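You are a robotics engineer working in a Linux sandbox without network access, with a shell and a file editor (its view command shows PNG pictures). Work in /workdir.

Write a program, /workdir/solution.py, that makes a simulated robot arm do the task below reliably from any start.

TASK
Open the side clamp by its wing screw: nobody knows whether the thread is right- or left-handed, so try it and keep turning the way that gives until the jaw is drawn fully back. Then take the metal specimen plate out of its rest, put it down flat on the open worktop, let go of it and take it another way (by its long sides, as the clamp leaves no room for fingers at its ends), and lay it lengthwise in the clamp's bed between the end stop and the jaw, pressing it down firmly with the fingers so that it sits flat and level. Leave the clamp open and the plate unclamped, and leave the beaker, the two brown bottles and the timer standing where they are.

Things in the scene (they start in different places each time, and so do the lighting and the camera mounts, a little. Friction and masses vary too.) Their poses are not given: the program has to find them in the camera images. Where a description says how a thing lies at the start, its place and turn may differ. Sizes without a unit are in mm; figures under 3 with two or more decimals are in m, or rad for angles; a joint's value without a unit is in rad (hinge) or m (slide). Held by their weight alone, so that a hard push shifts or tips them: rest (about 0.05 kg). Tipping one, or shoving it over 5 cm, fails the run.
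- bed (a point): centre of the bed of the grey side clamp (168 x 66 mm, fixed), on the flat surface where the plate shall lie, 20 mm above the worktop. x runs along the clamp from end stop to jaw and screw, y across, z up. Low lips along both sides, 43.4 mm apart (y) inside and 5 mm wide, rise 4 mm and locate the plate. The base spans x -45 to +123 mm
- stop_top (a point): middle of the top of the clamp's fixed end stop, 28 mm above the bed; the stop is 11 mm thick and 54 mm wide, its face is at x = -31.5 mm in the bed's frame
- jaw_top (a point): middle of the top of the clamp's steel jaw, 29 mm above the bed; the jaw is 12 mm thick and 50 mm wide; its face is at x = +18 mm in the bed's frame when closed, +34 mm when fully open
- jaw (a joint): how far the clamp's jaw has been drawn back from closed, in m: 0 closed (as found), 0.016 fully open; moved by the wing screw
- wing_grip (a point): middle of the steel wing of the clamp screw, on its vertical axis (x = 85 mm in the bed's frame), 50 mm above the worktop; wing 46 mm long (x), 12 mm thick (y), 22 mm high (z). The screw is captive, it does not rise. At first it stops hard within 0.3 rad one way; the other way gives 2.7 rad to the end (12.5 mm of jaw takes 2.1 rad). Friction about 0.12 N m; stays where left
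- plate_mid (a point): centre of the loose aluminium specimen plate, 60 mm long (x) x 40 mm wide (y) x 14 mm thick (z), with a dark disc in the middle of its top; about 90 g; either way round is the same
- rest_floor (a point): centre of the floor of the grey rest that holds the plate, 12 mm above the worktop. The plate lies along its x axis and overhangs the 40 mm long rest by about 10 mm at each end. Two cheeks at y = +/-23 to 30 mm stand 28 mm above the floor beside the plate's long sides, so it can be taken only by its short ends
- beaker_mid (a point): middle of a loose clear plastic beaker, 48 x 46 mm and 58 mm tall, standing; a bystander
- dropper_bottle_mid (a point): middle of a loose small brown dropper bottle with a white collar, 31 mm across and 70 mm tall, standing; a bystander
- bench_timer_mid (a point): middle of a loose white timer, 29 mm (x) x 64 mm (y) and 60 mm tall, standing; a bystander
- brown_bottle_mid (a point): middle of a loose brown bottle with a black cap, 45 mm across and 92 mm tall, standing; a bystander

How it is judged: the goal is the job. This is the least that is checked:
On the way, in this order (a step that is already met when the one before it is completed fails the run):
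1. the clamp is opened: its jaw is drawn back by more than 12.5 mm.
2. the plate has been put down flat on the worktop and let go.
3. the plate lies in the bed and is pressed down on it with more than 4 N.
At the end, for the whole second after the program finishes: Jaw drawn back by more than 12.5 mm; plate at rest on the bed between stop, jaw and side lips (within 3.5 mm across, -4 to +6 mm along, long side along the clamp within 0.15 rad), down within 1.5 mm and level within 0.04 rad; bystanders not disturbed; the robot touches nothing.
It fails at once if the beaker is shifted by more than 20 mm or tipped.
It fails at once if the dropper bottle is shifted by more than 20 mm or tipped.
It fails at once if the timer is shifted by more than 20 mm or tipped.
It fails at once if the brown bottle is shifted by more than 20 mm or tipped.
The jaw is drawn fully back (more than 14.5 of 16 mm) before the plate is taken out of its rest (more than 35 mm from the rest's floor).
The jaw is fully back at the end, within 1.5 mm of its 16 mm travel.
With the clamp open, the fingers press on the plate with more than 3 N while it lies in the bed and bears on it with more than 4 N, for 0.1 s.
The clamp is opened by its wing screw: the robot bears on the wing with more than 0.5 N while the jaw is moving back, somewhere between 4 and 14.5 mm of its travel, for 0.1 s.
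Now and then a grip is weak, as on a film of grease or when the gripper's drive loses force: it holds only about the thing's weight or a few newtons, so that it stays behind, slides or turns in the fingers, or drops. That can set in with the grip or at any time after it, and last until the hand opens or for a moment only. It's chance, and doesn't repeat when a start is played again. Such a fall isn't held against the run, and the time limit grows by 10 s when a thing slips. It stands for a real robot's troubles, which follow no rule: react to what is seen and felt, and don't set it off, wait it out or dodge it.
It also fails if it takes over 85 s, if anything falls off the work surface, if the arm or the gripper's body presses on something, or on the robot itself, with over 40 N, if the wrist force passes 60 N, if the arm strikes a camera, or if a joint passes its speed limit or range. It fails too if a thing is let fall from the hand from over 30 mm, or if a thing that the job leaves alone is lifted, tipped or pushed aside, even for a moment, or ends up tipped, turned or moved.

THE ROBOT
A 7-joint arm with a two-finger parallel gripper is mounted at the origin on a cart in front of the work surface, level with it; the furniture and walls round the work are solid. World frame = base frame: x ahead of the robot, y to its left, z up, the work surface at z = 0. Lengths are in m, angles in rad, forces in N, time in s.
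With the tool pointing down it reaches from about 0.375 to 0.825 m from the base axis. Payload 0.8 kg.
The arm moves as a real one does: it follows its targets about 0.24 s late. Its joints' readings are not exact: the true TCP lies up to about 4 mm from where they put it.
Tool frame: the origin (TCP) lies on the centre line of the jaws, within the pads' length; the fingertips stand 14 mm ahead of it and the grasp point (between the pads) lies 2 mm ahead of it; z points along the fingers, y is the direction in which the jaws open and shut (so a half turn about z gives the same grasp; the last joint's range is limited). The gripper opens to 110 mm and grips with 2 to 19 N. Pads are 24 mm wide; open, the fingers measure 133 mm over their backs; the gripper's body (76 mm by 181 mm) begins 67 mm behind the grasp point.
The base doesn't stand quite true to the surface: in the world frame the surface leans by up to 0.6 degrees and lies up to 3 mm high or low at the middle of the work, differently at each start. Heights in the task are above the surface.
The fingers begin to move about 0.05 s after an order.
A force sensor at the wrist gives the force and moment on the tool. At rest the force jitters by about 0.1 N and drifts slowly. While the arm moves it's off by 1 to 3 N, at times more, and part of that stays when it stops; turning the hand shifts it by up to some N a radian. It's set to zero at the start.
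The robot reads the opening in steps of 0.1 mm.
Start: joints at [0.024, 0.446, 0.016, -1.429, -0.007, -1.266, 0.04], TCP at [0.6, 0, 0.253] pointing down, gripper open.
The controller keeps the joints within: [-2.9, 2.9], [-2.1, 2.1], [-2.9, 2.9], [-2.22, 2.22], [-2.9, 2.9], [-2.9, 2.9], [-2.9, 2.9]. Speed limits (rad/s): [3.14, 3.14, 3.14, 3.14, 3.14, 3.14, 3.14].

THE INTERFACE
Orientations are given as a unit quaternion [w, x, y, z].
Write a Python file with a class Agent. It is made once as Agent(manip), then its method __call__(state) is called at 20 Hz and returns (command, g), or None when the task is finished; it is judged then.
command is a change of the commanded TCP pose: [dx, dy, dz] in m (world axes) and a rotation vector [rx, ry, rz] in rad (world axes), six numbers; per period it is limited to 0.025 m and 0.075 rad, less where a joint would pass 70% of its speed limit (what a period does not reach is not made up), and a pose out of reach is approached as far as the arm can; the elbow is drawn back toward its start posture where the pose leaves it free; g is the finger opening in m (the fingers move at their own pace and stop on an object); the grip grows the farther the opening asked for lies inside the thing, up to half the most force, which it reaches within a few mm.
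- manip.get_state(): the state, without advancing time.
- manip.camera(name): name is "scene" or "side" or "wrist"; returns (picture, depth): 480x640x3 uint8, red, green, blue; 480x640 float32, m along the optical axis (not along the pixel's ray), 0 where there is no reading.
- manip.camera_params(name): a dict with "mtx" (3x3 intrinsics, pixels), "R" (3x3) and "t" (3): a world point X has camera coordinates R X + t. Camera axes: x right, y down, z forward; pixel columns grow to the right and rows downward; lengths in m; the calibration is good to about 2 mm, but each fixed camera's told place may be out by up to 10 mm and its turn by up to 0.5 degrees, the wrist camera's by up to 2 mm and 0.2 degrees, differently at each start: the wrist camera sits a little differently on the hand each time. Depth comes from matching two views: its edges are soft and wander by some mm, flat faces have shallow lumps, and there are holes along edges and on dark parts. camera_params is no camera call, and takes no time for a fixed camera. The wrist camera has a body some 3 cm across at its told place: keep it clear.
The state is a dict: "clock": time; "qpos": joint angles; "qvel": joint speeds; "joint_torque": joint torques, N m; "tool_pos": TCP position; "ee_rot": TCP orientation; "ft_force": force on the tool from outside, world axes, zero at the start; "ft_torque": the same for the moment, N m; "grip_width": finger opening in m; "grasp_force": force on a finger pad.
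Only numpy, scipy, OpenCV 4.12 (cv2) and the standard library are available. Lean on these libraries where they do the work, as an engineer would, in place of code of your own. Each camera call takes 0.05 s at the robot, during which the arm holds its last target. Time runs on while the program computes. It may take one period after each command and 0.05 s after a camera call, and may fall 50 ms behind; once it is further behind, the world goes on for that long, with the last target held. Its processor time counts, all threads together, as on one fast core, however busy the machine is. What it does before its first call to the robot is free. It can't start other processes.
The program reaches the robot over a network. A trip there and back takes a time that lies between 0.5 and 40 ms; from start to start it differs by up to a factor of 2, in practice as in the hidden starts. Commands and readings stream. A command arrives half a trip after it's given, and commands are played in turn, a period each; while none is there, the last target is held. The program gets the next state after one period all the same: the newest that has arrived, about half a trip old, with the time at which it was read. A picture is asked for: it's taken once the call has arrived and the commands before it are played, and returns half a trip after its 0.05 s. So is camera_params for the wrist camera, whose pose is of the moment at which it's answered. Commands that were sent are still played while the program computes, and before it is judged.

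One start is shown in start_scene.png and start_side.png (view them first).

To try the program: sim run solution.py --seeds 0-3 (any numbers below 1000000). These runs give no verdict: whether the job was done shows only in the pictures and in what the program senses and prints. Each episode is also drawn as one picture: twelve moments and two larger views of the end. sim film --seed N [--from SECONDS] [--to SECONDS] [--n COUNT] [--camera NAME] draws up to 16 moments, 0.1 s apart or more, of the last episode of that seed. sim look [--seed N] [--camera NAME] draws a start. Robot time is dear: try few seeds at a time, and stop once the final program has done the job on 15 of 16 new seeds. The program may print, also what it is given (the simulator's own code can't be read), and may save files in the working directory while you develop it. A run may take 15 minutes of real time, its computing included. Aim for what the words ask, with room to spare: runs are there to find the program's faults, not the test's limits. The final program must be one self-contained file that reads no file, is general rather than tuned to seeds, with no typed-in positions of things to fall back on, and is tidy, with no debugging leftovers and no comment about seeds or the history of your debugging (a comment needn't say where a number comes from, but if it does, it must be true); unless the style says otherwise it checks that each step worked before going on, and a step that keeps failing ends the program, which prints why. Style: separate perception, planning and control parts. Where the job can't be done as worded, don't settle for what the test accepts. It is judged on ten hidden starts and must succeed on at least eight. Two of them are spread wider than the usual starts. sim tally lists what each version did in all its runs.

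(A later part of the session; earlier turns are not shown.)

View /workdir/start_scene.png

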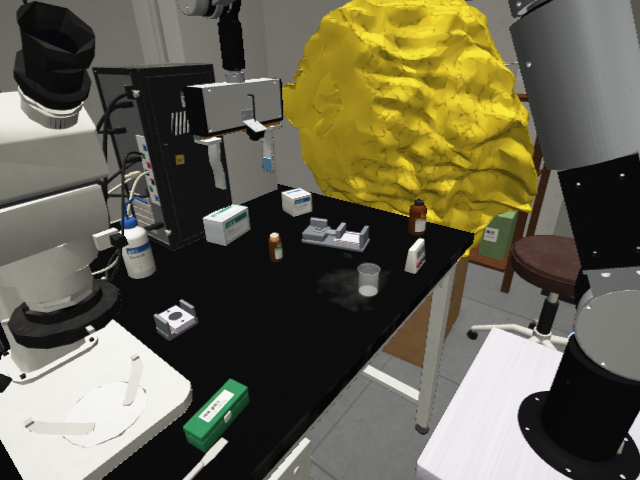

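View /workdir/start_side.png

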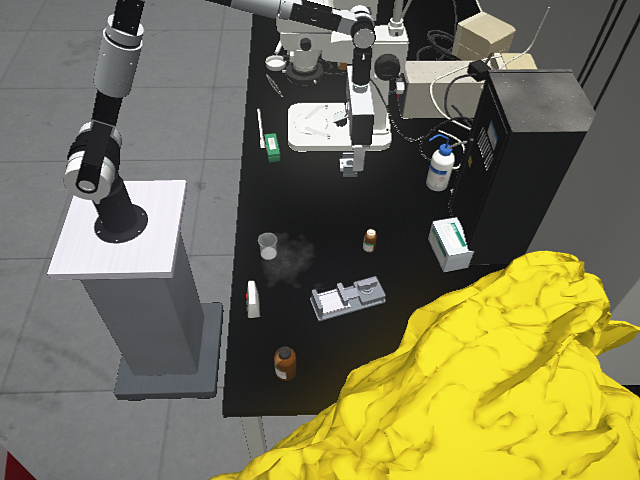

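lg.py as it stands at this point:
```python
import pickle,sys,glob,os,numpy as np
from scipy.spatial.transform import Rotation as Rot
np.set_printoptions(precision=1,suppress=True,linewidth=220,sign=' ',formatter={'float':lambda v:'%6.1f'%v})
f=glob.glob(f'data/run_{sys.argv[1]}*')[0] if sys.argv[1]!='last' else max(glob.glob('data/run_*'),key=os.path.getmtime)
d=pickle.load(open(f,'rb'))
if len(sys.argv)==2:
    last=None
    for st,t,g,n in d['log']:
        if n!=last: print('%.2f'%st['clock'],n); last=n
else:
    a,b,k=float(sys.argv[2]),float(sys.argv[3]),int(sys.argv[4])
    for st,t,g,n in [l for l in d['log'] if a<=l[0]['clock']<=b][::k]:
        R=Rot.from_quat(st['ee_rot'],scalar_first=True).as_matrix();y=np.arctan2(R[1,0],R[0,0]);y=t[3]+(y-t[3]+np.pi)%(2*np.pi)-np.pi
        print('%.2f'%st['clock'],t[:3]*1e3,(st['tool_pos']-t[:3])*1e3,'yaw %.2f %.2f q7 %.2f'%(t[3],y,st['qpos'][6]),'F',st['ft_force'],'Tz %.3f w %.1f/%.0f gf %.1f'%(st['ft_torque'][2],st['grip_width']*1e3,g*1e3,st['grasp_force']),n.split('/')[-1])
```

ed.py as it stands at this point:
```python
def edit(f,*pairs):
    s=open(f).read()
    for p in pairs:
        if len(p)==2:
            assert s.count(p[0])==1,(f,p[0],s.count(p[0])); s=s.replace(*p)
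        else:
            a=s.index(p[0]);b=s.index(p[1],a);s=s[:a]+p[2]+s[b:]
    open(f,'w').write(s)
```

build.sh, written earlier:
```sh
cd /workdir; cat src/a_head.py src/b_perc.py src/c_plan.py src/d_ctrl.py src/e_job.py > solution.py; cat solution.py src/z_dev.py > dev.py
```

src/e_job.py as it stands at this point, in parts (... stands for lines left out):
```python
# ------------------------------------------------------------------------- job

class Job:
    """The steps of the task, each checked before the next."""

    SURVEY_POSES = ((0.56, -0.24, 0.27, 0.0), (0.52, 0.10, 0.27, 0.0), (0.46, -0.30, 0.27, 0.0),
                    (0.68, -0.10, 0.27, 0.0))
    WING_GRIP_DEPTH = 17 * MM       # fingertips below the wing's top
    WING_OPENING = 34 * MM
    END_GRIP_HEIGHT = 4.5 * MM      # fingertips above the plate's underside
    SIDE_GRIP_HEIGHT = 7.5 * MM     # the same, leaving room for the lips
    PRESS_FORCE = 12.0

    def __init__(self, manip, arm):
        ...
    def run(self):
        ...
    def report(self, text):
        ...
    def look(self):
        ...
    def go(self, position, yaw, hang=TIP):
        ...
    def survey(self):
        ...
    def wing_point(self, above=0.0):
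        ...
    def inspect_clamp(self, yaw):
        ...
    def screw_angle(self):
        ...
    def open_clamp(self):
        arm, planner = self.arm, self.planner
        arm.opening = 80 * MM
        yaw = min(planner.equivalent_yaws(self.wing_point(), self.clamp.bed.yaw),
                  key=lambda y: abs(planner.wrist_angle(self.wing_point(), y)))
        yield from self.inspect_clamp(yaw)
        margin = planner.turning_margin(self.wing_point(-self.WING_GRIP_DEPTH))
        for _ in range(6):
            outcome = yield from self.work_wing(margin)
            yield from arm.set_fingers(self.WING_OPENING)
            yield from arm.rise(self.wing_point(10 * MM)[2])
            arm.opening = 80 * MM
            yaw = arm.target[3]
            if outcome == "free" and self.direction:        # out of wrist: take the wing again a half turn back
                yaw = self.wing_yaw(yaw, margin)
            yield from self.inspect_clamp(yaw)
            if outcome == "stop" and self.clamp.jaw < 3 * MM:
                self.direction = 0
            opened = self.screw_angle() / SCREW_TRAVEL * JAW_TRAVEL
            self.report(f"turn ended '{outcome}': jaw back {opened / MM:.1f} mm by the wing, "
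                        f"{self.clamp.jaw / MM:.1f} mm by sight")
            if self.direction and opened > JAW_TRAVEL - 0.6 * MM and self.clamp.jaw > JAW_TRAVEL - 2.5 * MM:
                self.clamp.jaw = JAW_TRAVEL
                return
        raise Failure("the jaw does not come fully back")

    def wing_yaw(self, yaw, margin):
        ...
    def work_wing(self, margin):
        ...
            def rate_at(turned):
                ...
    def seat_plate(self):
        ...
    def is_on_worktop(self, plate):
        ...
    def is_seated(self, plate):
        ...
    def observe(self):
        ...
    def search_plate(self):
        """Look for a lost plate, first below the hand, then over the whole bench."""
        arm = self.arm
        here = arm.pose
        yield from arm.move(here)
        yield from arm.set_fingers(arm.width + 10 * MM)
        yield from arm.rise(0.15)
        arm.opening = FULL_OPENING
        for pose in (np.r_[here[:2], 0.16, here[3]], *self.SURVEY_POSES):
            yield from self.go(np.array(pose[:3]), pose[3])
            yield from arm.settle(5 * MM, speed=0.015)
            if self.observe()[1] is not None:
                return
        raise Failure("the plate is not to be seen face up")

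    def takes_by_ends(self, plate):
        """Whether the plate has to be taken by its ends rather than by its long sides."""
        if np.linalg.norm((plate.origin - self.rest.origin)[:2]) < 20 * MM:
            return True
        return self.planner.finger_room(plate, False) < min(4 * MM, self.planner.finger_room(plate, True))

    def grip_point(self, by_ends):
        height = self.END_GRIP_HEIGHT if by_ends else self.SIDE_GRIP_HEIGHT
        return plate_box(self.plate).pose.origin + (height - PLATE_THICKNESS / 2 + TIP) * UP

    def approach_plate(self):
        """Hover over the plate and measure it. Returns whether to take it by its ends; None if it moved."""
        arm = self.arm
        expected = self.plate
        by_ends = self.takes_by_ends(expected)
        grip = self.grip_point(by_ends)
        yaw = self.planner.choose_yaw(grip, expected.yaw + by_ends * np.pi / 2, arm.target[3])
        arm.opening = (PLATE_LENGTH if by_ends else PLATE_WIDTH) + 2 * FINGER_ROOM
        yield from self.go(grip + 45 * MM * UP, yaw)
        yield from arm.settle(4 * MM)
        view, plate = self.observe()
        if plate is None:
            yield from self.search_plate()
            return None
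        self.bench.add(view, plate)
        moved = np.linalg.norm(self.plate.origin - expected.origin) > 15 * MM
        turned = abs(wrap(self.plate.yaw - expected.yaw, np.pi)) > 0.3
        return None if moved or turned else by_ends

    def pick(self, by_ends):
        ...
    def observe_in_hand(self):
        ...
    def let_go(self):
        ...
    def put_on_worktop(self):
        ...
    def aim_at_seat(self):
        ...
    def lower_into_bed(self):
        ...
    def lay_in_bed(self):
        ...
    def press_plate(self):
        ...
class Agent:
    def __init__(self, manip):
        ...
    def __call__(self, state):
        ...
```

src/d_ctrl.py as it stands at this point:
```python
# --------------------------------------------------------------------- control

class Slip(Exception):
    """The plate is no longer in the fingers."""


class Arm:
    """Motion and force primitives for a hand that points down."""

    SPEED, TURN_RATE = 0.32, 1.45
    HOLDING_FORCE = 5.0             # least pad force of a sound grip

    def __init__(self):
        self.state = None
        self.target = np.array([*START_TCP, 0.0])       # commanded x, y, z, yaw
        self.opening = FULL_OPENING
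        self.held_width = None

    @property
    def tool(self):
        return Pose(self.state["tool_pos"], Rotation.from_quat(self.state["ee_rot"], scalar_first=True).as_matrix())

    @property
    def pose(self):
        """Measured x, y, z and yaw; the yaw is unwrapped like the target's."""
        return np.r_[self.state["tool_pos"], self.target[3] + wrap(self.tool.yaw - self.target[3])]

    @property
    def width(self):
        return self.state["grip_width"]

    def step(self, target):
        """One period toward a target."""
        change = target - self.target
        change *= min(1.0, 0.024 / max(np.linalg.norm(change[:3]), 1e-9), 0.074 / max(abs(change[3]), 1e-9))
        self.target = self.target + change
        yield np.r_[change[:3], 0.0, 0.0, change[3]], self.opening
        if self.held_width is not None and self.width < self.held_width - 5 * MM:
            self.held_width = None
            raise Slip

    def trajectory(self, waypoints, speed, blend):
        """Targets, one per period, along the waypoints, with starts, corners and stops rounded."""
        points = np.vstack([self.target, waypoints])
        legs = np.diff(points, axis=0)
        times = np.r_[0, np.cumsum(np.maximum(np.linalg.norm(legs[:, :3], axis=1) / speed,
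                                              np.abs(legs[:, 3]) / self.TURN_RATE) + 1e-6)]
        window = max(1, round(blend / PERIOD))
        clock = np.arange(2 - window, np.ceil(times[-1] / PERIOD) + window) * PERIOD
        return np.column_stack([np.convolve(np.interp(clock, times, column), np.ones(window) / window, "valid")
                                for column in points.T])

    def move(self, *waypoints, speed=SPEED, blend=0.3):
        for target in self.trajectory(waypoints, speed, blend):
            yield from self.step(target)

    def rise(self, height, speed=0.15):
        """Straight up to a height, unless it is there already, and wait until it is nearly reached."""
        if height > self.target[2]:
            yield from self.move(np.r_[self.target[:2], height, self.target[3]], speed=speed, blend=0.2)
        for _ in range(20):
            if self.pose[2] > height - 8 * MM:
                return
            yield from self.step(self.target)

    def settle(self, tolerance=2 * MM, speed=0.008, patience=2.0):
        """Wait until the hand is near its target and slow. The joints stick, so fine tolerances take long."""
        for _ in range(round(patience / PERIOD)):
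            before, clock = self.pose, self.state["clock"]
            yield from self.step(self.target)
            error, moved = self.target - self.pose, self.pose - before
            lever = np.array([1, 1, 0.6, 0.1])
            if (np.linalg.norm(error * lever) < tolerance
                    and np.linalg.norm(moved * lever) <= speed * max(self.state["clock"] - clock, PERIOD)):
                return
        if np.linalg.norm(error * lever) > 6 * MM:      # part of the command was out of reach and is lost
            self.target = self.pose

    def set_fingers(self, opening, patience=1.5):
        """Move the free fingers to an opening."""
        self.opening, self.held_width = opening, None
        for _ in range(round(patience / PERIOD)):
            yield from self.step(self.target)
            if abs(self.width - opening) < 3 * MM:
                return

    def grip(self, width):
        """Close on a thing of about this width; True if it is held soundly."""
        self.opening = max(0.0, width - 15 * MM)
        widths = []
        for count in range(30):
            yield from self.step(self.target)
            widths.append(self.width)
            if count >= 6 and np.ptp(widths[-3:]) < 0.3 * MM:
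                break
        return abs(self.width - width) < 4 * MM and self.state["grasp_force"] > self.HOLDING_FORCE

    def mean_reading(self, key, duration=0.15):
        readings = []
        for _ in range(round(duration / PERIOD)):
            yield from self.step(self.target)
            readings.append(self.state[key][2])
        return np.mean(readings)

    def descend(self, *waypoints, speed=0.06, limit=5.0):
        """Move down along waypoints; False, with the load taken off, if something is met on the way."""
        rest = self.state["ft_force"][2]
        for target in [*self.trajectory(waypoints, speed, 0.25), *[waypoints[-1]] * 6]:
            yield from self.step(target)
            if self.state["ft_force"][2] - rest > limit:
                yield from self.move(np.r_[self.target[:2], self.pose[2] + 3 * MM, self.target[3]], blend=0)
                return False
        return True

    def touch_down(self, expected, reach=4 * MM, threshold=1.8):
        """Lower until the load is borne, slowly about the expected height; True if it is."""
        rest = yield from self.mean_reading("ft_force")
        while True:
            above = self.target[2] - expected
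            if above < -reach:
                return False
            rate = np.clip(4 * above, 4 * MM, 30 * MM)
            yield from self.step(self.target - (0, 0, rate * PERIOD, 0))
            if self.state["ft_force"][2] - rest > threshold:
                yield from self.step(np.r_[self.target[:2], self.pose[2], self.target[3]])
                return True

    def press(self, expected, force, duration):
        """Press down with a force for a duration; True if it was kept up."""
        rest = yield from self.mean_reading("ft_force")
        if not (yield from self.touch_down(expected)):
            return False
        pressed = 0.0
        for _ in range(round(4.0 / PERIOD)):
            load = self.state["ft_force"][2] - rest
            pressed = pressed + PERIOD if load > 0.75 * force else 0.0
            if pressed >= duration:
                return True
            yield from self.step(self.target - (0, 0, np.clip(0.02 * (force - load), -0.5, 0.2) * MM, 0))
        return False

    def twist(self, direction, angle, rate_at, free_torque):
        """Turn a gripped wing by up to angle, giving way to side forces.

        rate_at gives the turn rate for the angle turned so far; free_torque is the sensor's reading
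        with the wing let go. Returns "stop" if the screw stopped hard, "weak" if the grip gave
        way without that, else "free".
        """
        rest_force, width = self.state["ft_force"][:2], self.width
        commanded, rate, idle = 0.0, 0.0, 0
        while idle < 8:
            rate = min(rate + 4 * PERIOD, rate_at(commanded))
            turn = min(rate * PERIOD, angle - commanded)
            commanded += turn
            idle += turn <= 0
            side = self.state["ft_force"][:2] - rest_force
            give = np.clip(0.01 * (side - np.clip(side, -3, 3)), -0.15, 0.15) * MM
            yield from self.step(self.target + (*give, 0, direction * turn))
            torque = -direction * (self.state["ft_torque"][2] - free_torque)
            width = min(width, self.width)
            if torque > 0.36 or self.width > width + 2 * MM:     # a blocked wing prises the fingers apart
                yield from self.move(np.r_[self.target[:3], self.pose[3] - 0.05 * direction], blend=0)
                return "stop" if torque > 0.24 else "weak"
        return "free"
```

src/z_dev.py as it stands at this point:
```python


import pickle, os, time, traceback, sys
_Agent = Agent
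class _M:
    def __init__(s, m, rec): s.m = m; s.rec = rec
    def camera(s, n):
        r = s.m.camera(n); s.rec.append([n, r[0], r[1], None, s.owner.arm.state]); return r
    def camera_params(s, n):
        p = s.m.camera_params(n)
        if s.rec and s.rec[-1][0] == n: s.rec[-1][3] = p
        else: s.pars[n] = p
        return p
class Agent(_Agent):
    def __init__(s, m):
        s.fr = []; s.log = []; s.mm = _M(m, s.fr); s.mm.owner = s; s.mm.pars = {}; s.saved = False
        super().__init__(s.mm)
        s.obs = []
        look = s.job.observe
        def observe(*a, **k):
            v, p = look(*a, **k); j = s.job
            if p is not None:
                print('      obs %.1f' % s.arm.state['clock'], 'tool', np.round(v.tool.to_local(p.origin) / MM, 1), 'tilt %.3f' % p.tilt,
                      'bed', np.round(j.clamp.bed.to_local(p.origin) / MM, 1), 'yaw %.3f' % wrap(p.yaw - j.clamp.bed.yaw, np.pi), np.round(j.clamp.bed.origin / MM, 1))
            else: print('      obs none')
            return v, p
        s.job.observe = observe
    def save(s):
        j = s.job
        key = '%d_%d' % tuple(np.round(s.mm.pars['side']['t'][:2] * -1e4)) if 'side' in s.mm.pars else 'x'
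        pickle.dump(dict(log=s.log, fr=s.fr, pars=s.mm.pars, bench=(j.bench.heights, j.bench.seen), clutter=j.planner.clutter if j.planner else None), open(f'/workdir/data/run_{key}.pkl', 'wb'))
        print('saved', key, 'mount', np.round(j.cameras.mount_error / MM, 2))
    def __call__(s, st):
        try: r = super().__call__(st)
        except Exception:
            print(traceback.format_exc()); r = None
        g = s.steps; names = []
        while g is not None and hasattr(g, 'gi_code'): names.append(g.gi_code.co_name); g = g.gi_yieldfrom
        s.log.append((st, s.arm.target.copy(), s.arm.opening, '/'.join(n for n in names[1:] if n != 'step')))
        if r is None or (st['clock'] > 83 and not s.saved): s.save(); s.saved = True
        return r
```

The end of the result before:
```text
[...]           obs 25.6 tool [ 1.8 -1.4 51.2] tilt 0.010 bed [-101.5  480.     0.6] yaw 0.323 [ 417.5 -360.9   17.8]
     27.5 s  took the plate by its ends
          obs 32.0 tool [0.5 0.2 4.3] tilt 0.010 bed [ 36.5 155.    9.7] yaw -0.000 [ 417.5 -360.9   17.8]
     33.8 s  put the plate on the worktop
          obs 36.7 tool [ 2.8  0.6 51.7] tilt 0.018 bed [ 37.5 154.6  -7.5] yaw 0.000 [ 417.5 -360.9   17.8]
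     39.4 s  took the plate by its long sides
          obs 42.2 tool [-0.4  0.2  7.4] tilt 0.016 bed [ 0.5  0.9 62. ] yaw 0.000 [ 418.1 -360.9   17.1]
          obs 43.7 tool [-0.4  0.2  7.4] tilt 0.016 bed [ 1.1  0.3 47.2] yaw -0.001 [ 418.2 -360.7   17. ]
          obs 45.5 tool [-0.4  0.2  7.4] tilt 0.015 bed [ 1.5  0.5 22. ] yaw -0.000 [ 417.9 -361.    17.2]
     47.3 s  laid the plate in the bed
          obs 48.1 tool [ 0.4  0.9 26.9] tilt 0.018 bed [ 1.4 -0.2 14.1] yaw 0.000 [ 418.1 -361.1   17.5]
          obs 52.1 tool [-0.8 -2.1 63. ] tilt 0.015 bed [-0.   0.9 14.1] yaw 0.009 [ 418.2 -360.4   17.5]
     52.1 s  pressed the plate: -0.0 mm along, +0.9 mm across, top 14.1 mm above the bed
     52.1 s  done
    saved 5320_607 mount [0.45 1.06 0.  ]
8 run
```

```bash
cd /workdir; python3 lg.py 5191 38.1 39.6 1; echo; python3 lg.py 5289 29.3 33 2; ls pics/film*; python3 -c "
import cv2,glob,numpy as np
I=[cv2.imread(sorted(glob.glob(f'pics/film_*_{s}.png'))[-1])[675:] for s in (17,20,34,39)]
cv2.imwrite('m.png',np.vstack(I))"
```

View /workdir/m.png

```text
38.13 [ 505.1 -178.1   19.5] [  -0.1    0.0   -0.1] yaw -0.40 -0.40 q7 0.14 F [   0.1    0.2    0.0] Tz -0.002 w 54.9/25 gf 0.0 grip
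38.18 [ 505.1 -178.1   19.5] [   0.0    0.0   -0.1] yaw -0.40 -0.40 q7 0.14 F [   0.2    0.1   -0.1] Tz -0.003 w 50.2/25 gf 0.0 grip
38.23 [ 505.1 -178.1   19.5] [   0.1    0.0   -0.1] yaw -0.40 -0.40 q7 0.13 F [  -0.0    0.1   -0.0] Tz -0.003 w 44.0/25 gf 0.0 grip
38.28 [ 505.1 -178.1   19.5] [   0.1   -0.0   -0.0] yaw -0.40 -0.40 q7 0.13 F [   0.1    0.3   -0.1] Tz 0.003 w 39.9/25 gf 9.5 grip
38.33 [ 505.1 -178.1   19.5] [   0.1   -0.0   -0.0] yaw -0.40 -0.40 q7 0.13 F [   0.1   -0.0   -0.3] Tz -0.003 w 39.9/25 gf 9.5 grip
38.38 [ 505.1 -178.1   20.4] [   0.1   -0.0   -0.9] yaw -0.40 -0.40 q7 0.13 F [   0.1   -0.2   -0.5] Tz -0.001 w 39.9/25 gf 9.5 move
38.43 [ 505.1 -178.1   22.1] [   0.1   -0.0   -2.7] yaw -0.40 -0.40 q7 0.13 F [   0.1    0.1   -0.1] Tz 0.001 w 39.9/25 gf 9.5 move
38.48 [ 505.1 -178.1   24.8] [   0.1    0.0   -5.3] yaw -0.40 -0.40 q7 0.13 F [   0.2    0.1   -0.2] Tz 0.005 w 39.9/25 gf 3.1 move
38.53 [ 505.1 -178.1   28.3] [   0.0    0.0   -8.7] yaw -0.40 -0.40 q7 0.13 F [   0.2    0.1   -0.3] Tz 0.005 w 39.9/25 gf 2.7 move
38.58 [ 505.1 -178.1   31.8] [  -0.1    0.1  -12.1] yaw -0.40 -0.40 q7 0.13 F [   0.2   -0.1   -0.2] Tz -0.003 w 39.9/25 gf 2.7 move
38.63 [ 505.1 -178.1   35.0] [  -0.3    0.2  -15.1] yaw -0.40 -0.40 q7 0.13 F [   0.1    0.1   -0.3] Tz 0.002 w 39.9/25 gf 2.7 move
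38.68 [ 505.1 -178.1   37.4] [  -0.7    0.3  -17.2] yaw -0.40 -0.40 q7 0.13 F [   0.1    0.2   -1.2] Tz 0.006 w 39.9/25 gf 2.7 move
38.73 [ 505.1 -178.1   38.9] [  -1.1    0.5  -17.6] yaw -0.40 -0.40 q7 0.12 F [   0.1    0.2   -0.7] Tz 0.000 w 39.9/25 gf 2.7 move
38.78 [ 505.1 -178.1   39.5] [  -1.3    0.6  -15.9] yaw -0.40 -0.40 q7 0.12 F [   0.1    0.1   -0.3] Tz -0.004 w 39.9/25 gf 2.7 move
38.83 [ 505.0 -178.0   37.4] [  -0.8    0.4  -10.7] yaw -0.40 -0.40 q7 0.12 F [   0.1   -0.1    0.4] Tz -0.026 w 34.7/25 gf 0.2 move
38.88 [ 504.8 -177.9   35.2] [  -0.2    0.1   -5.3] yaw -0.40 -0.40 q7 0.12 F [  -0.4    0.1   -0.4] Tz -0.004 w 28.4/25 gf 0.0 move
38.93 [ 504.6 -177.8   33.1] [   0.3   -0.3   -0.2] yaw -0.40 -0.40 q7 0.12 F [  -0.2    0.1    0.2] Tz 0.002 w 26.1/25 gf 0.0 move
38.98 [ 504.5 -177.7   30.9] [   0.7   -0.5    4.1] yaw -0.40 -0.40 q7 0.12 F [  -0.6   -0.2    0.2] Tz -0.000 w 25.5/25 gf 0.0 move
39.03 [ 504.3 -177.6   28.8] [   1.1   -0.6    7.3] yaw -0.40 -0.40 q7 0.12 F [   0.1    0.1    0.1] Tz 0.002 w 25.2/25 gf 0.0 move
39.08 [ 504.1 -177.6   26.7] [   1.1   -0.6    9.5] yaw -0.40 -0.40 q7 0.12 F [  -0.1   -0.1   -0.5] Tz -0.001 w 25.1/25 gf 0.0 move
39.13 [ 504.1 -177.6   26.7] [   1.2   -0.6    9.5] yaw -0.40 -0.40 q7 0.12 F [   0.2   -0.3   -0.4] Tz 0.001 w 25.1/35 gf 0.0 set_fingers
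39.18 [ 504.1 -177.6   26.7] [   2.0   -0.8    9.5] yaw -0.40 -0.40 q7 0.12 F [  -0.0   -0.4   -0.1] Tz -0.001 w 25.1/35 gf 0.0 set_fingers
39.23 [ 504.1 -177.6   26.7] [   2.6   -1.0    8.8] yaw -0.40 -0.40 q7 0.11 F [   0.2   -0.4    0.5] Tz 0.004 w 26.0/35 gf 0.0 set_fingers
39.28 [ 504.1 -177.6   26.7] [   2.9   -1.0    7.3] yaw -0.40 -0.40 q7 0.11 F [   0.1   -0.3    0.8] Tz 0.002 w 30.7/35 gf 0.0 set_fingers
39.33 [ 504.1 -177.6   28.5] [   3.0   -1.0    3.9] yaw -0.40 -0.40 q7 0.11 F [  -0.5   -0.2   -0.3] Tz -0.004 w 33.5/35 gf 0.0 move
39.38 [ 504.1 -177.6   32.3] [   3.0   -1.0   -1.1] yaw -0.40 -0.40 q7 0.11 F [  -0.7   -0.3   -0.1] Tz -0.002 w 34.6/35 gf 0.0 move
39.43 [ 504.1 -177.6   37.9] [   3.0   -0.9   -7.7] yaw -0.40 -0.40 q7 0.11 F [  -0.1    0.0   -0.2] Tz -0.007 w 34.8/35 gf 0.0 move
39.48 [ 504.1 -177.6   45.4] [   2.8   -0.9  -15.8] yaw -0.40 -0.40 q7 0.11 F [   0.1   -0.0   -0.1] Tz 0.005 w 35.0/35 gf 0.0 move
39.53 [ 504.1 -177.6   52.9] [   2.5   -0.8  -23.4] yaw -0.40 -0.40 q7 0.11 F [   0.1   -0.3    0.2] Tz -0.005 w 35.0/35 gf 0.0 move
39.58 [ 504.1 -177.6   60.4] [   1.7   -0.5  -30.9] yaw -0.40 -0.40 q7 0.11 F [   0.1   -0.3   -0.3] Tz 0.003 w 35.1/35 gf 0.0 move

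29.30 [ 575.0   38.2   20.1] [  -0.1   -0.0   -0.3] yaw -0.40 -0.40 q7 0.41 F [   0.0   -0.0    0.1] Tz -0.012 w 56.0/25 gf 0.0 grip
29.40 [ 575.0   38.2   20.1] [  -0.0   -0.0   -0.1] yaw -0.40 -0.40 q7 0.41 F [  -0.1   -0.1    0.3] Tz -0.005 w 50.2/25 gf 0.0 grip
29.50 [ 575.0   38.2   20.1] [  -0.0    0.0   -0.1] yaw -0.40 -0.40 q7 0.41 F [  -0.2   -0.1    0.1] Tz -0.013 w 39.8/25 gf 9.5 grip
29.60 [ 575.0   38.2   21.0] [  -0.0    0.0   -0.9] yaw -0.40 -0.40 q7 0.42 F [   0.1   -0.2    0.0] Tz 0.000 w 39.8/25 gf 9.5 move
29.70 [ 575.0   38.2   25.4] [  -0.0    0.0   -5.3] yaw -0.40 -0.40 q7 0.42 F [   0.1   -0.1   -0.2] Tz -0.004 w 39.8/25 gf 9.5 move
29.80 [ 575.0   38.2   32.4] [  -0.1    0.0  -12.1] yaw -0.40 -0.40 q7 0.42 F [  -0.1   -0.3   -0.8] Tz -0.003 w 39.8/25 gf 9.5 move
29.90 [ 575.0   38.2   38.0] [  -0.2    0.0  -15.8] yaw -0.40 -0.40 q7 0.42 F [   0.3   -0.2   -0.8] Tz -0.007 w 39.8/25 gf 9.5 move
30.00 [ 575.0   38.2   40.1] [  -0.8   -0.1  -13.7] yaw -0.40 -0.40 q7 0.43 F [   0.1    0.1   -0.3] Tz 0.002 w 39.8/25 gf 9.5 move
30.10 [ 575.0   38.2   40.1] [  -1.5   -0.2   -8.5] yaw -0.40 -0.40 q7 0.43 F [   0.8    0.1   -0.5] Tz -0.005 w 39.4/25 gf 9.5 rise
30.20 [ 575.0   38.2   45.7] [  -2.0   -0.3  -10.2] yaw -0.40 -0.40 q7 0.43 F [  -0.0   -0.2   -0.4] Tz 0.004 w 39.4/25 gf 9.5 move
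30.30 [ 575.0   38.2   58.9] [  -2.3   -0.3  -21.2] yaw -0.40 -0.40 q7 0.44 F [   0.3    0.2   -0.6] Tz -0.005 w 39.4/25 gf 9.5 move
30.40 [ 575.0   38.2   73.7] [  -2.6   -0.3  -33.2] yaw -0.40 -0.40 q7 0.44 F [  -0.3   -0.1   -0.7] Tz 0.003 w 39.4/25 gf 9.5 move
30.50 [ 575.0   38.2   82.7] [  -1.9   -0.2  -34.5] yaw -0.40 -0.40 q7 0.44 F [  -0.5    0.0   -1.8] Tz -0.004 w 39.4/25 gf 9.5 move
30.60 [ 575.0   38.2   84.4] [  -0.8   -0.1  -24.2] yaw -0.40 -0.40 q7 0.44 F [  -0.8   -1.3   -0.6] Tz -0.010 w 39.4/25 gf 9.5 rise
30.70 [ 575.0   38.2   84.4] [   0.3    0.0  -12.3] yaw -0.40 -0.40 q7 0.45 F [  -0.6   -0.4   -0.3] Tz -0.003 w 39.4/25 gf 9.5 rise
30.80 [ 576.5   42.0   84.4] [  -0.8   -3.8   -4.9] yaw -0.40 -0.40 q7 0.45 F [  -0.3   -0.0   -0.1] Tz -0.002 w 39.4/25 gf 9.5 move
30.90 [ 579.9   51.0   84.4] [  -4.6  -12.7   -2.0] yaw -0.40 -0.40 q7 0.45 F [  -0.2   -0.5    0.3] Tz -0.000 w 39.4/25 gf 9.5 move
31.00 [ 585.4   65.1   84.4] [  -9.8  -25.7   -1.0] yaw -0.40 -0.41 q7 0.46 F [  -0.1   -0.5   -0.5] Tz 0.002 w 39.4/25 gf 9.5 move
31.10 [ 592.7   84.4   84.7] [ -15.0  -41.9    0.6] yaw -0.40 -0.41 q7 0.47 F [   0.5   -0.1   -0.7] Tz 0.003 w 39.4/25 gf 9.5 move
31.20 [ 600.6  104.9   85.2] [ -18.5  -53.5    1.8] yaw -0.40 -0.41 q7 0.49 F [  -0.1   -0.6   -0.2] Tz -0.005 w 39.4/25 gf 9.5 move
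31.30 [ 608.5  125.4   86.1] [ -21.0  -59.1    0.5] yaw -0.40 -0.41 q7 0.51 F [   0.5   -0.2    0.2] Tz -0.006 w 39.4/25 gf 9.5 move
31.40 [ 614.9  142.2   87.1] [ -20.8  -57.3   -1.0] yaw -0.40 -0.41 q7 0.54 F [  -0.8   -0.9   -0.5] Tz -0.002 w 39.4/25 gf 9.5 move
31.50 [ 619.4  153.9   87.8] [ -17.9  -49.3   -1.4] yaw -0.40 -0.40 q7 0.58 F [   0.7   -0.3   -1.5] Tz -0.009 w 39.4/25 gf 9.5 move
31.60 [ 621.9  160.4   88.2] [ -13.3  -36.8   -1.1] yaw -0.40 -0.40 q7 0.61 F [   1.1   -0.4   -0.0] Tz 0.003 w 39.4/25 gf 9.5 move
31.70 [ 622.4  161.9   88.3] [  -8.0  -22.4   -0.5] yaw -0.40 -0.40 q7 0.63 F [  -0.1   -0.4   -0.7] Tz 0.001 w 39.4/25 gf 9.5 move
31.80 [ 622.4  161.9   88.3] [  -4.0  -11.1   -0.2] yaw -0.40 -0.40 q7 0.65 F [   0.9    1.2   -0.9] Tz 0.002 w 39.4/25 gf 9.5 settle
31.90 [ 622.4  161.9   88.3] [  -1.7   -4.7   -0.1] yaw -0.40 -0.40 q7 0.66 F [   0.6   -0.4   -0.5] Tz 0.000 w 39.4/25 gf 9.5 settle
32.00 [ 622.4  161.9   88.3] [  -0.7   -2.2    0.0] yaw -0.40 -0.40 q7 0.67 F [  -0.1    0.2   -0.6] Tz -0.006 w 39.4/25 gf 9.5 settle
32.10 [ 622.4  161.9   88.3] [  -0.3   -1.2    0.1] yaw -0.40 -0.40 q7 0.67 F [   0.1   -0.0   -0.4] Tz -0.001 w 39.4/25 gf 9.5 settle
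32.20 [ 622.4  161.9   88.3] [  -0.3   -0.2    0.1] yaw -0.40 -0.40 q7 0.67 F [   0.1   -0.4   -0.4] Tz -0.002 w 39.4/25 gf 9.5 settle
32.30 [ 622.4  161.9   88.3] [  -0.3    0.7    0.1] yaw -0.40 -0.40 q7 0.68 F [   0.2    0.0   -0.7] Tz -0.009 w 39.4/25 gf 9.5 settle
32.40 [ 622.4  161.9   88.3] [  -0.4    1.5    0.0] yaw -0.40 -0.40 q7 0.68 F [   0.3   -0.1   -0.6] Tz -0.006 w 39.4/25 gf 9.5 settle
32.50 [ 622.4  161.9   88.3] [  -0.4    1.8   -0.1] yaw -0.40 -0.40 q7 0.68 F [   0.2   -0.1   -0.3] Tz -0.008 w 39.4/25 gf 9.5 settle
32.60 [ 622.4  161.9   88.3] [  -0.2    1.3   -0.1] yaw -0.40 -0.40 q7 0.68 F [  -0.1    0.0   -0.5] Tz -0.001 w 39.4/25 gf 9.5 settle
32.70 [ 622.4  161.9   88.3] [   0.1    0.8   -0.2] yaw -0.40 -0.40 q7 0.68 F [   0.1   -0.1   -0.6] Tz -0.003 w 39.4/25 gf 9.5 settle
32.80 [ 622.4  161.9   88.3] [   0.3    0.4   -0.3] yaw -0.40 -0.40 q7 0.68 F [  -0.1    0.0   -0.2] Tz -0.003 w 39.4/25 gf 9.5 settle
pics/film_16_15.png
pics/film_16_16.png
pics/film_16_19.png
pics/film_16_20.png
pics/film_16_27.png
pics/film_16_34.png
pics/film_16_38.png
pics/film_16_39.png
pics/film_2_1.png
pics/film_2_2.png
pics/film_3_2.png
pics/film_4_2.png
pics/film_8_12.png
pics/film_8_17.png
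pics/film_8_28.png
pics/film_8_31.png
```

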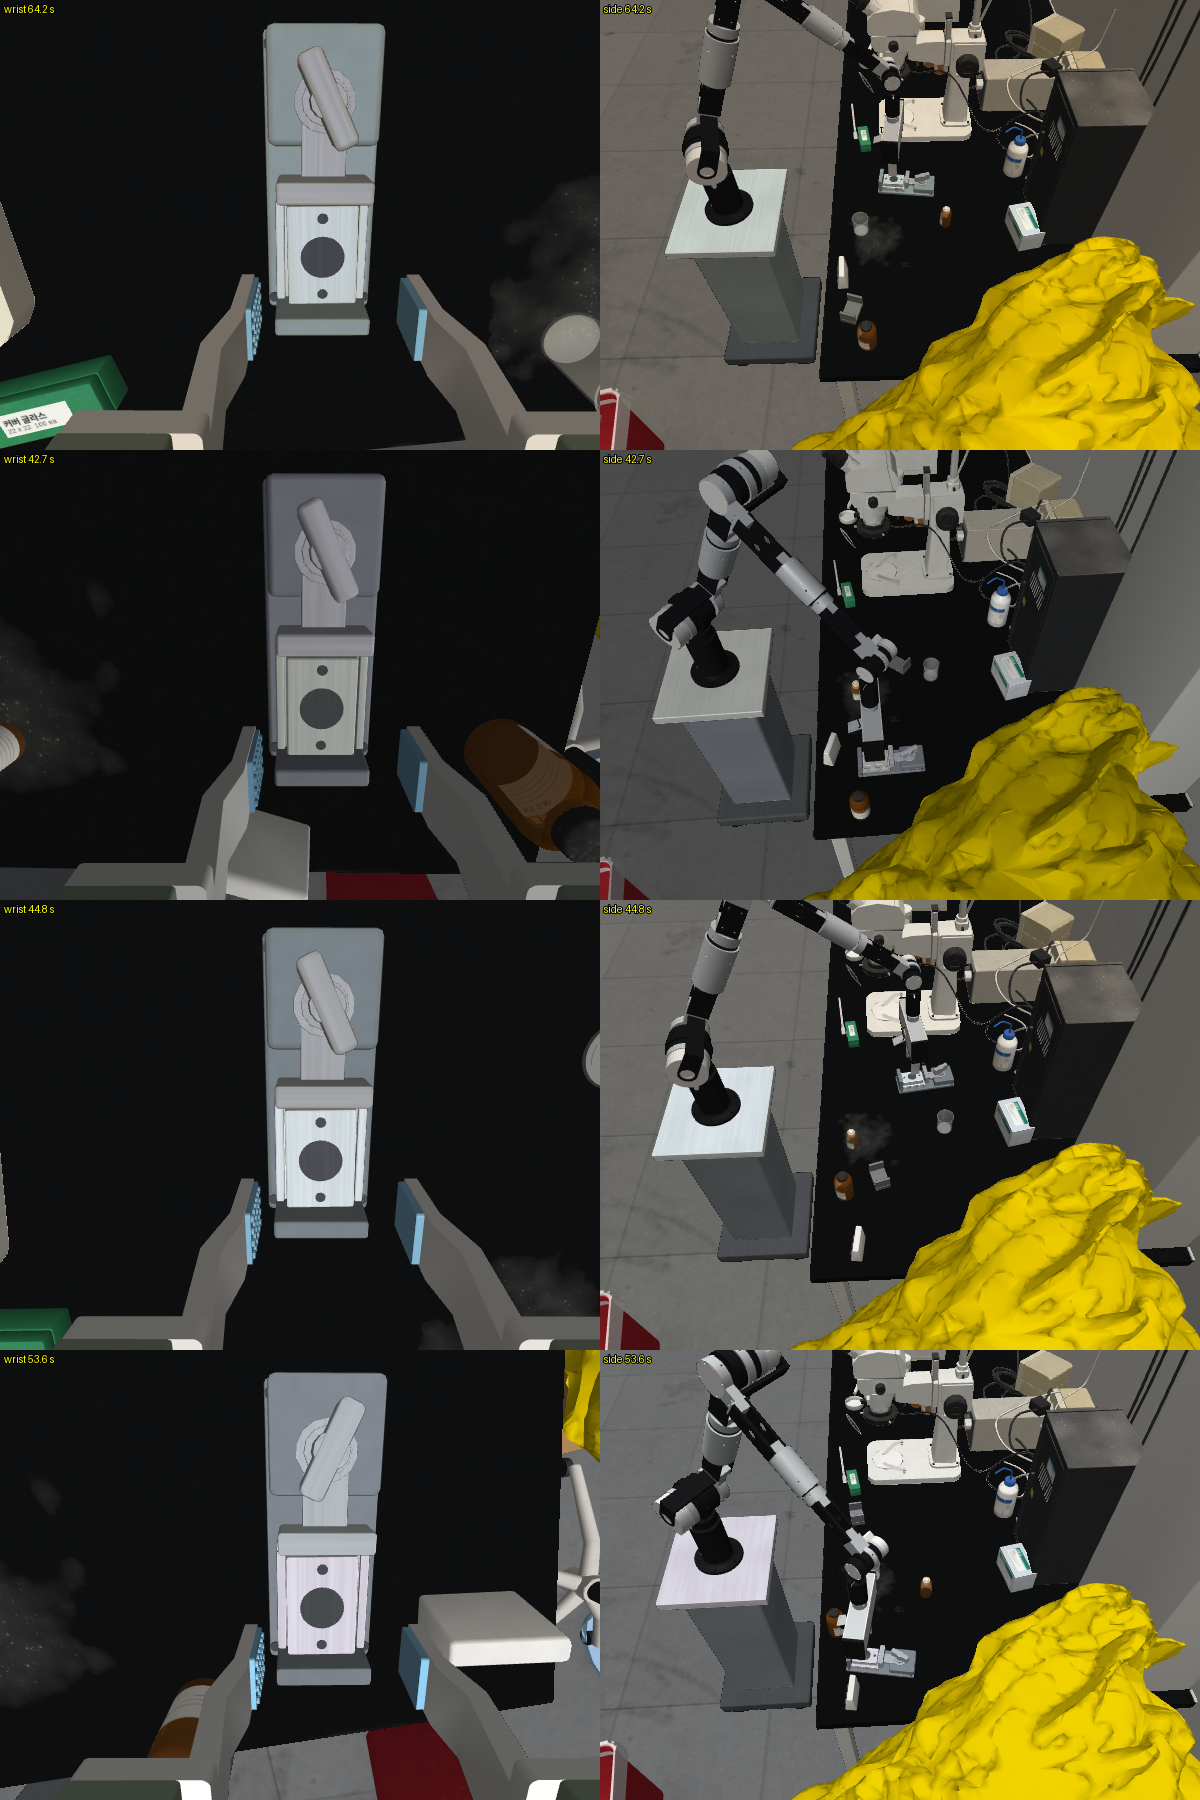

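```bash
cd /workdir; python3 - <<'E'
from ed import edit
edit('src/e_job.py',
("    SURVEY_POSES =","    WING_GRIP_DEPTH",'''    SURVEY_POSES = ((0.51, -0.26, 0.30, 0.0), (0.48, 0.07, 0.30, 0.0), (0.64, 0.05, 0.30, 0.0),
                    (0.64, -0.27, 0.30, 0.0), (0.42, -0.30, 0.30, 0.0))
'''),
('''        yield from arm.move(here)
        yield from arm.set_fingers(arm.width + 10 * MM)
''',''),
("    def takes_by_ends(","    def approach_plate(",'''    def takes_by_ends(self, plate):
        """Whether the plate has to be taken by its ends rather than by its long sides."""
        at_ends, at_sides = (self.planner.finger_room(plate, by_ends) for by_ends in (True, False))
        pitch, roll = np.abs(plate.axes[2, :2])
        if np.linalg.norm((plate.origin - self.rest.origin)[:2]) < 12 * MM and self.planner.is_raised(plate):
            return True
        if min(at_ends, at_sides) > 4 * MM:
            return roll > max(0.15, pitch)
        return at_ends > at_sides

    def grip_point(self, by_ends):
        """TCP position for taking the plate; lower if one of the gripped faces hangs low."""
        half, axis = (PLATE_LENGTH / 2, 0) if by_ends else (PLATE_WIDTH / 2, 1)
        height = self.END_GRIP_HEIGHT if by_ends else self.SIDE_GRIP_HEIGHT
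        tips = plate_box(self.plate).pose.origin + (height - PLATE_THICKNESS / 2) * UP
        tips[2] = min(tips[2], self.plate.origin[2] - half * abs(self.plate.axes[2, axis]) - 5 * MM)
        tips[2] = max(tips[2], height_of(self.planner.worktop, tips) + 3 * MM)
        grip = tips + TIP * UP
        room = self.planner.clearance(grip, self.plate.yaw + by_ends * np.pi / 2, self.planner.obstacles_near(grip))
        return grip + np.clip(6 * MM - room, 0, 9 * MM - height) * UP

'''))
s=open('src/e_job.py').read()
s=s.replace(" and self.planner.is_raised(plate):",":")
open('src/e_job.py','w').write(s)
edit('src/d_ctrl.py',("return abs(self.width - width) < 4 * MM and","return abs(self.width - width) < 6 * MM and"))
edit('src/z_dev.py',("        if r is None or (st",'''        if r is None: s.final()
        else: r = s.inject(st, r, s.log[-1][3])
        if r is None or (st'''),
("    def save(s):",'''    def final(s):
        out = []
        for n in ('scene', 'side'):
            a = [f for f in s.fr if f[0] == n][0][1]; b = s.mm.m.camera(n)[0]
            out.append(np.hstack([a, b, cv2.absdiff(cv2.GaussianBlur(a, (3, 3), 0), cv2.GaussianBlur(b, (3, 3), 0))]))
        key = '%d_%d' % tuple(np.round(s.mm.pars['side']['t'][:2] * -1e4))
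        cv2.imwrite(f'/workdir/data/diff_{key}.png', np.vstack(out)[..., ::-1])
    def inject(s, st, r, name):
        if not hasattr(s, 'todo'): s.todo = list(DROPS); s.left = 0
        j = s.job; p = st['tool_pos']
        if s.todo and s.arm.held_width is not None:
            kind, d = s.todo[0]
            hit = {'lift': lambda: j.plate_yaw > 0 and p[2] > j.rest.origin[2] + 0.004 + d,
                   'rest': lambda: j.plate_yaw > 0 and np.linalg.norm((p - j.rest.origin)[:2]) > d,
                   'clamp': lambda: 'lay_in_bed' in name and np.linalg.norm((p - j.clamp.seat)[:2]) < d}[kind]()
            if hit: s.todo.pop(0); s.left = 7; s.w = st['grip_width'] + 0.003; print('   >> forced drop', kind, d, round(st['clock'], 1))
        if s.left: s.left -= 1; return r[0], s.w
        return r
    def save(s):'''),
("import pickle, os","DROPS = []\nimport pickle, os"))
E
sh build.sh; rm -f data/run_*
i=0; for D in "[('rest',.004),('clamp',.06)]" "[('rest',.012),('clamp',.035)]" "[('lift',.02),('clamp',.09)]" "[('rest',.07),('clamp',.012)]"; do i=$((i+1)); sed "s/^DROPS = .*/DROPS = $D/" dev.py > drop$i.py; done
sim run drop1.py --seeds 3; sim run drop2.py --seeds 10; sim run drop3.py --seeds 22; sim run drop4.py --seeds 25
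```

```text
seed 3: ran (30.46 s, 1.02 s of it while the program computed)
  peaks (forces smoothed over 0.04 s; joint_speed as a share of its limit): {'wrist_N': 10.9, 'joint_speed': 0.55}
  printed:
      1.9 s  found the clamp and the plate
     11.6 s  turn ended 'stop': jaw back 16.0 mm by the wing, 16.9 mm by sight
          obs 14.1 tool [ 1.5 -1.3 50. ] tilt 0.006 bed [125.4 331.4   3.4] yaw -0.419 [ 449.4 -307.4   15.7]
     16.0 s  took the plate by its ends
       >> forced drop rest 0.004 17.3
     17.9 s  the plate slipped out of the fingers
          obs none
          obs none
          obs none
          obs none
          obs none
          obs none
     28.8 s  stopped: the plate is not to be seen face up
    saved 5286_559 mount [-0.45  0.27  0.  ]
seed 3 drawn, picture: /workdir/pics/film_17_3.png
1 run
seed 10: ran (30.97 s, 0.48 s of it while the program computed)
  peaks (forces smoothed over 0.04 s; joint_speed as a share of its limit): {'wrist_N': 16.39, 'joint_speed': 0.43}
  printed:
      1.9 s  found the clamp and the plate
     12.2 s  turn ended 'stop': jaw back 16.0 mm by the wing, 16.4 mm by sight
          obs 15.0 tool [-0.3 -0.  49.4] tilt 0.017 bed [ 135.7 -397.3    4.9] yaw 0.808 [492.7  79.5  21.2]
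     16.9 s  took the plate by its ends
       >> forced drop rest 0.012 18.4
     18.9 s  the plate slipped out of the fingers
          obs none
          obs none
          obs none
          obs none
          obs none
          obs none
     29.4 s  stopped: the plate is not to be seen face up
    saved 5020_385 mount [-1.32 -0.97  0.  ]
seed 10 drawn, picture: /workdir/pics/film_18_10.png
1 run
seed 22: ran (62.26 s, 1.27 s of it while the program computed)
  peaks (forces smoothed over 0.04 s; joint_speed as a share of its limit): {'wrist_N': 12.27, 'joint_speed': 0.43}
  printed:
      2.0 s  found the clamp and the plate
     13.7 s  turn ended 'free': jaw back 12.8 mm by the wing, 13.6 mm by sight
     19.1 s  turn ended 'stop': jaw back 16.0 mm by the wing, 16.7 mm by sight
          obs 22.4 tool [ 2.3  0.9 50.5] tilt 0.010 bed [ 56.8 354.8   3.5] yaw 0.805 [ 533.1 -260.3   16.9]
     24.2 s  took the plate by its ends
       >> forced drop lift 0.02 24.9
     25.4 s  the plate slipped out of the fingers
          obs 27.0 tool [ -7.3  -1.9 138.1] tilt 0.009 bed [ 52.6 359.6   3.7] yaw 0.801 [ 533.1 -260.3   16.9]
          obs 28.2 tool [ 0.7  1.  50.8] tilt 0.013 bed [ 53.  358.5   3.2] yaw 0.799 [ 533.1 -260.3   16.9]
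     30.1 s  took the plate by its ends
          obs 33.2 tool [ 0.5 -0.   4.1] tilt 0.012 bed [ 27.2 224.1  10.6] yaw -0.000 [ 533.1 -260.3   16.9]
     34.9 s  put the plate on the worktop
          obs 37.9 tool [ 2.6  0.2 51.5] tilt 0.010 bed [ 28.3 224.2  -7.5] yaw 0.001 [ 533.1 -260.3   16.9]
     40.6 s  took the plate by its long sides
       >> forced drop clamp 0.09 42.8
     43.4 s  the plate slipped out of the fingers
          obs 44.7 tool [  2.5 -92.4 147.9] tilt 0.012 bed [ 3.6 93.9 -5.8] yaw -0.034 [ 533.1 -260.3   16.9]
          obs 46.5 tool [ 0.   1.9 54.3] tilt 0.010 bed [ 3.6 91.9 -7.2] yaw -0.037 [ 533.1 -260.3   16.9]
     48.4 s  took the plate by its long sides
          obs 50.9 tool [ 0.2 -0.   7.2] tilt 0.011 bed [ 0.4  0.3 61.8] yaw -0.000 [ 533.8 -259.7   16.4]
          obs 52.2 tool [ 0.2 -0.   7.2] tilt 0.009 bed [ 1.3  0.1 47.3] yaw 0.000 [ 533.7 -259.8   16.3]
          obs 54.1 tool [ 0.2 -0.   7.2] tilt 0.010 bed [ 1.5  0.2 22. ] yaw -0.000 [ 533.4 -260.    16.5]
     55.9 s  laid the plate in the bed
          obs 56.7 tool [ 1.1  0.5 26.9] tilt 0.010 bed [ 1.5  0.  14.1] yaw 0.000 [ 533.7 -260.    16.8]
          obs 60.6 tool [-0.9 -2.1 63. ] tilt 0.010 bed [ 0.1  1.7 14.1] yaw -0.001 [ 533.6 -259.6   16.8]
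     60.6 s  pressed the plate: +0.1 mm along, +1.7 mm across, top 14.1 mm above the bed
     60.6 s  done
    saved 4954_295 mount [-1.15  0.71  0.  ]
seed 22 drawn, picture: /workdir/pics/film_19_22.png
1 run
seed 25: ran (39.51 s, 1.06 s of it while the program computed)
  peaks (forces smoothed over 0.04 s; joint_speed as a share of its limit): {'wrist_N': 14.49, 'joint_speed': 0.47}
  printed:
      1.9 s  found the clamp and the plate
     14.8 s  turn ended 'free': jaw back 15.8 mm by the wing, 16.1 mm by sight
          obs 17.4 tool [ 1.7 -0.7 49.4] tilt 0.013 bed [-107.9 -203.5    5.2] yaw 0.459 [572.5 -45.2  18.5]
     19.2 s  took the plate by its ends
       >> forced drop rest 0.07 21.0
     21.5 s  the plate slipped out of the fingers
          obs 23.2 tool [ 77.5 -29.6 148.8] tilt 0.012 bed [-75.4 -90.8  -7.9] yaw 0.081 [572.5 -45.2  18.5]
          obs 25.7 tool [-0.4 -0.7 52.4] tilt 0.015 bed [-75.5 -90.1  -7.1] yaw 0.076 [572.5 -45.2  18.5]
     28.6 s  took the plate by its long sides
       >> forced drop clamp 0.012 30.9
     31.4 s  the plate slipped out of the fingers
          obs 32.8 tool [ -2.7  -0.6 127.4] tilt 0.014 bed [ 1.9  0.3 14.1] yaw 0.004 [572.  -44.4  17.8]
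          obs 37.9 tool [-1.1  2.7 62.8] tilt 0.014 bed [ 0.1 -1.6 14.1] yaw 0.005 [572.2 -45.1  18.1]
     37.9 s  pressed the plate: +0.1 mm along, -1.6 mm across, top 14.1 mm above the bed
     37.9 s  done
    saved 5114_317 mount [-1.42 -0.97  0.  ]
seed 25 drawn, picture: /workdir/pics/film_20_25.png
1 run
```

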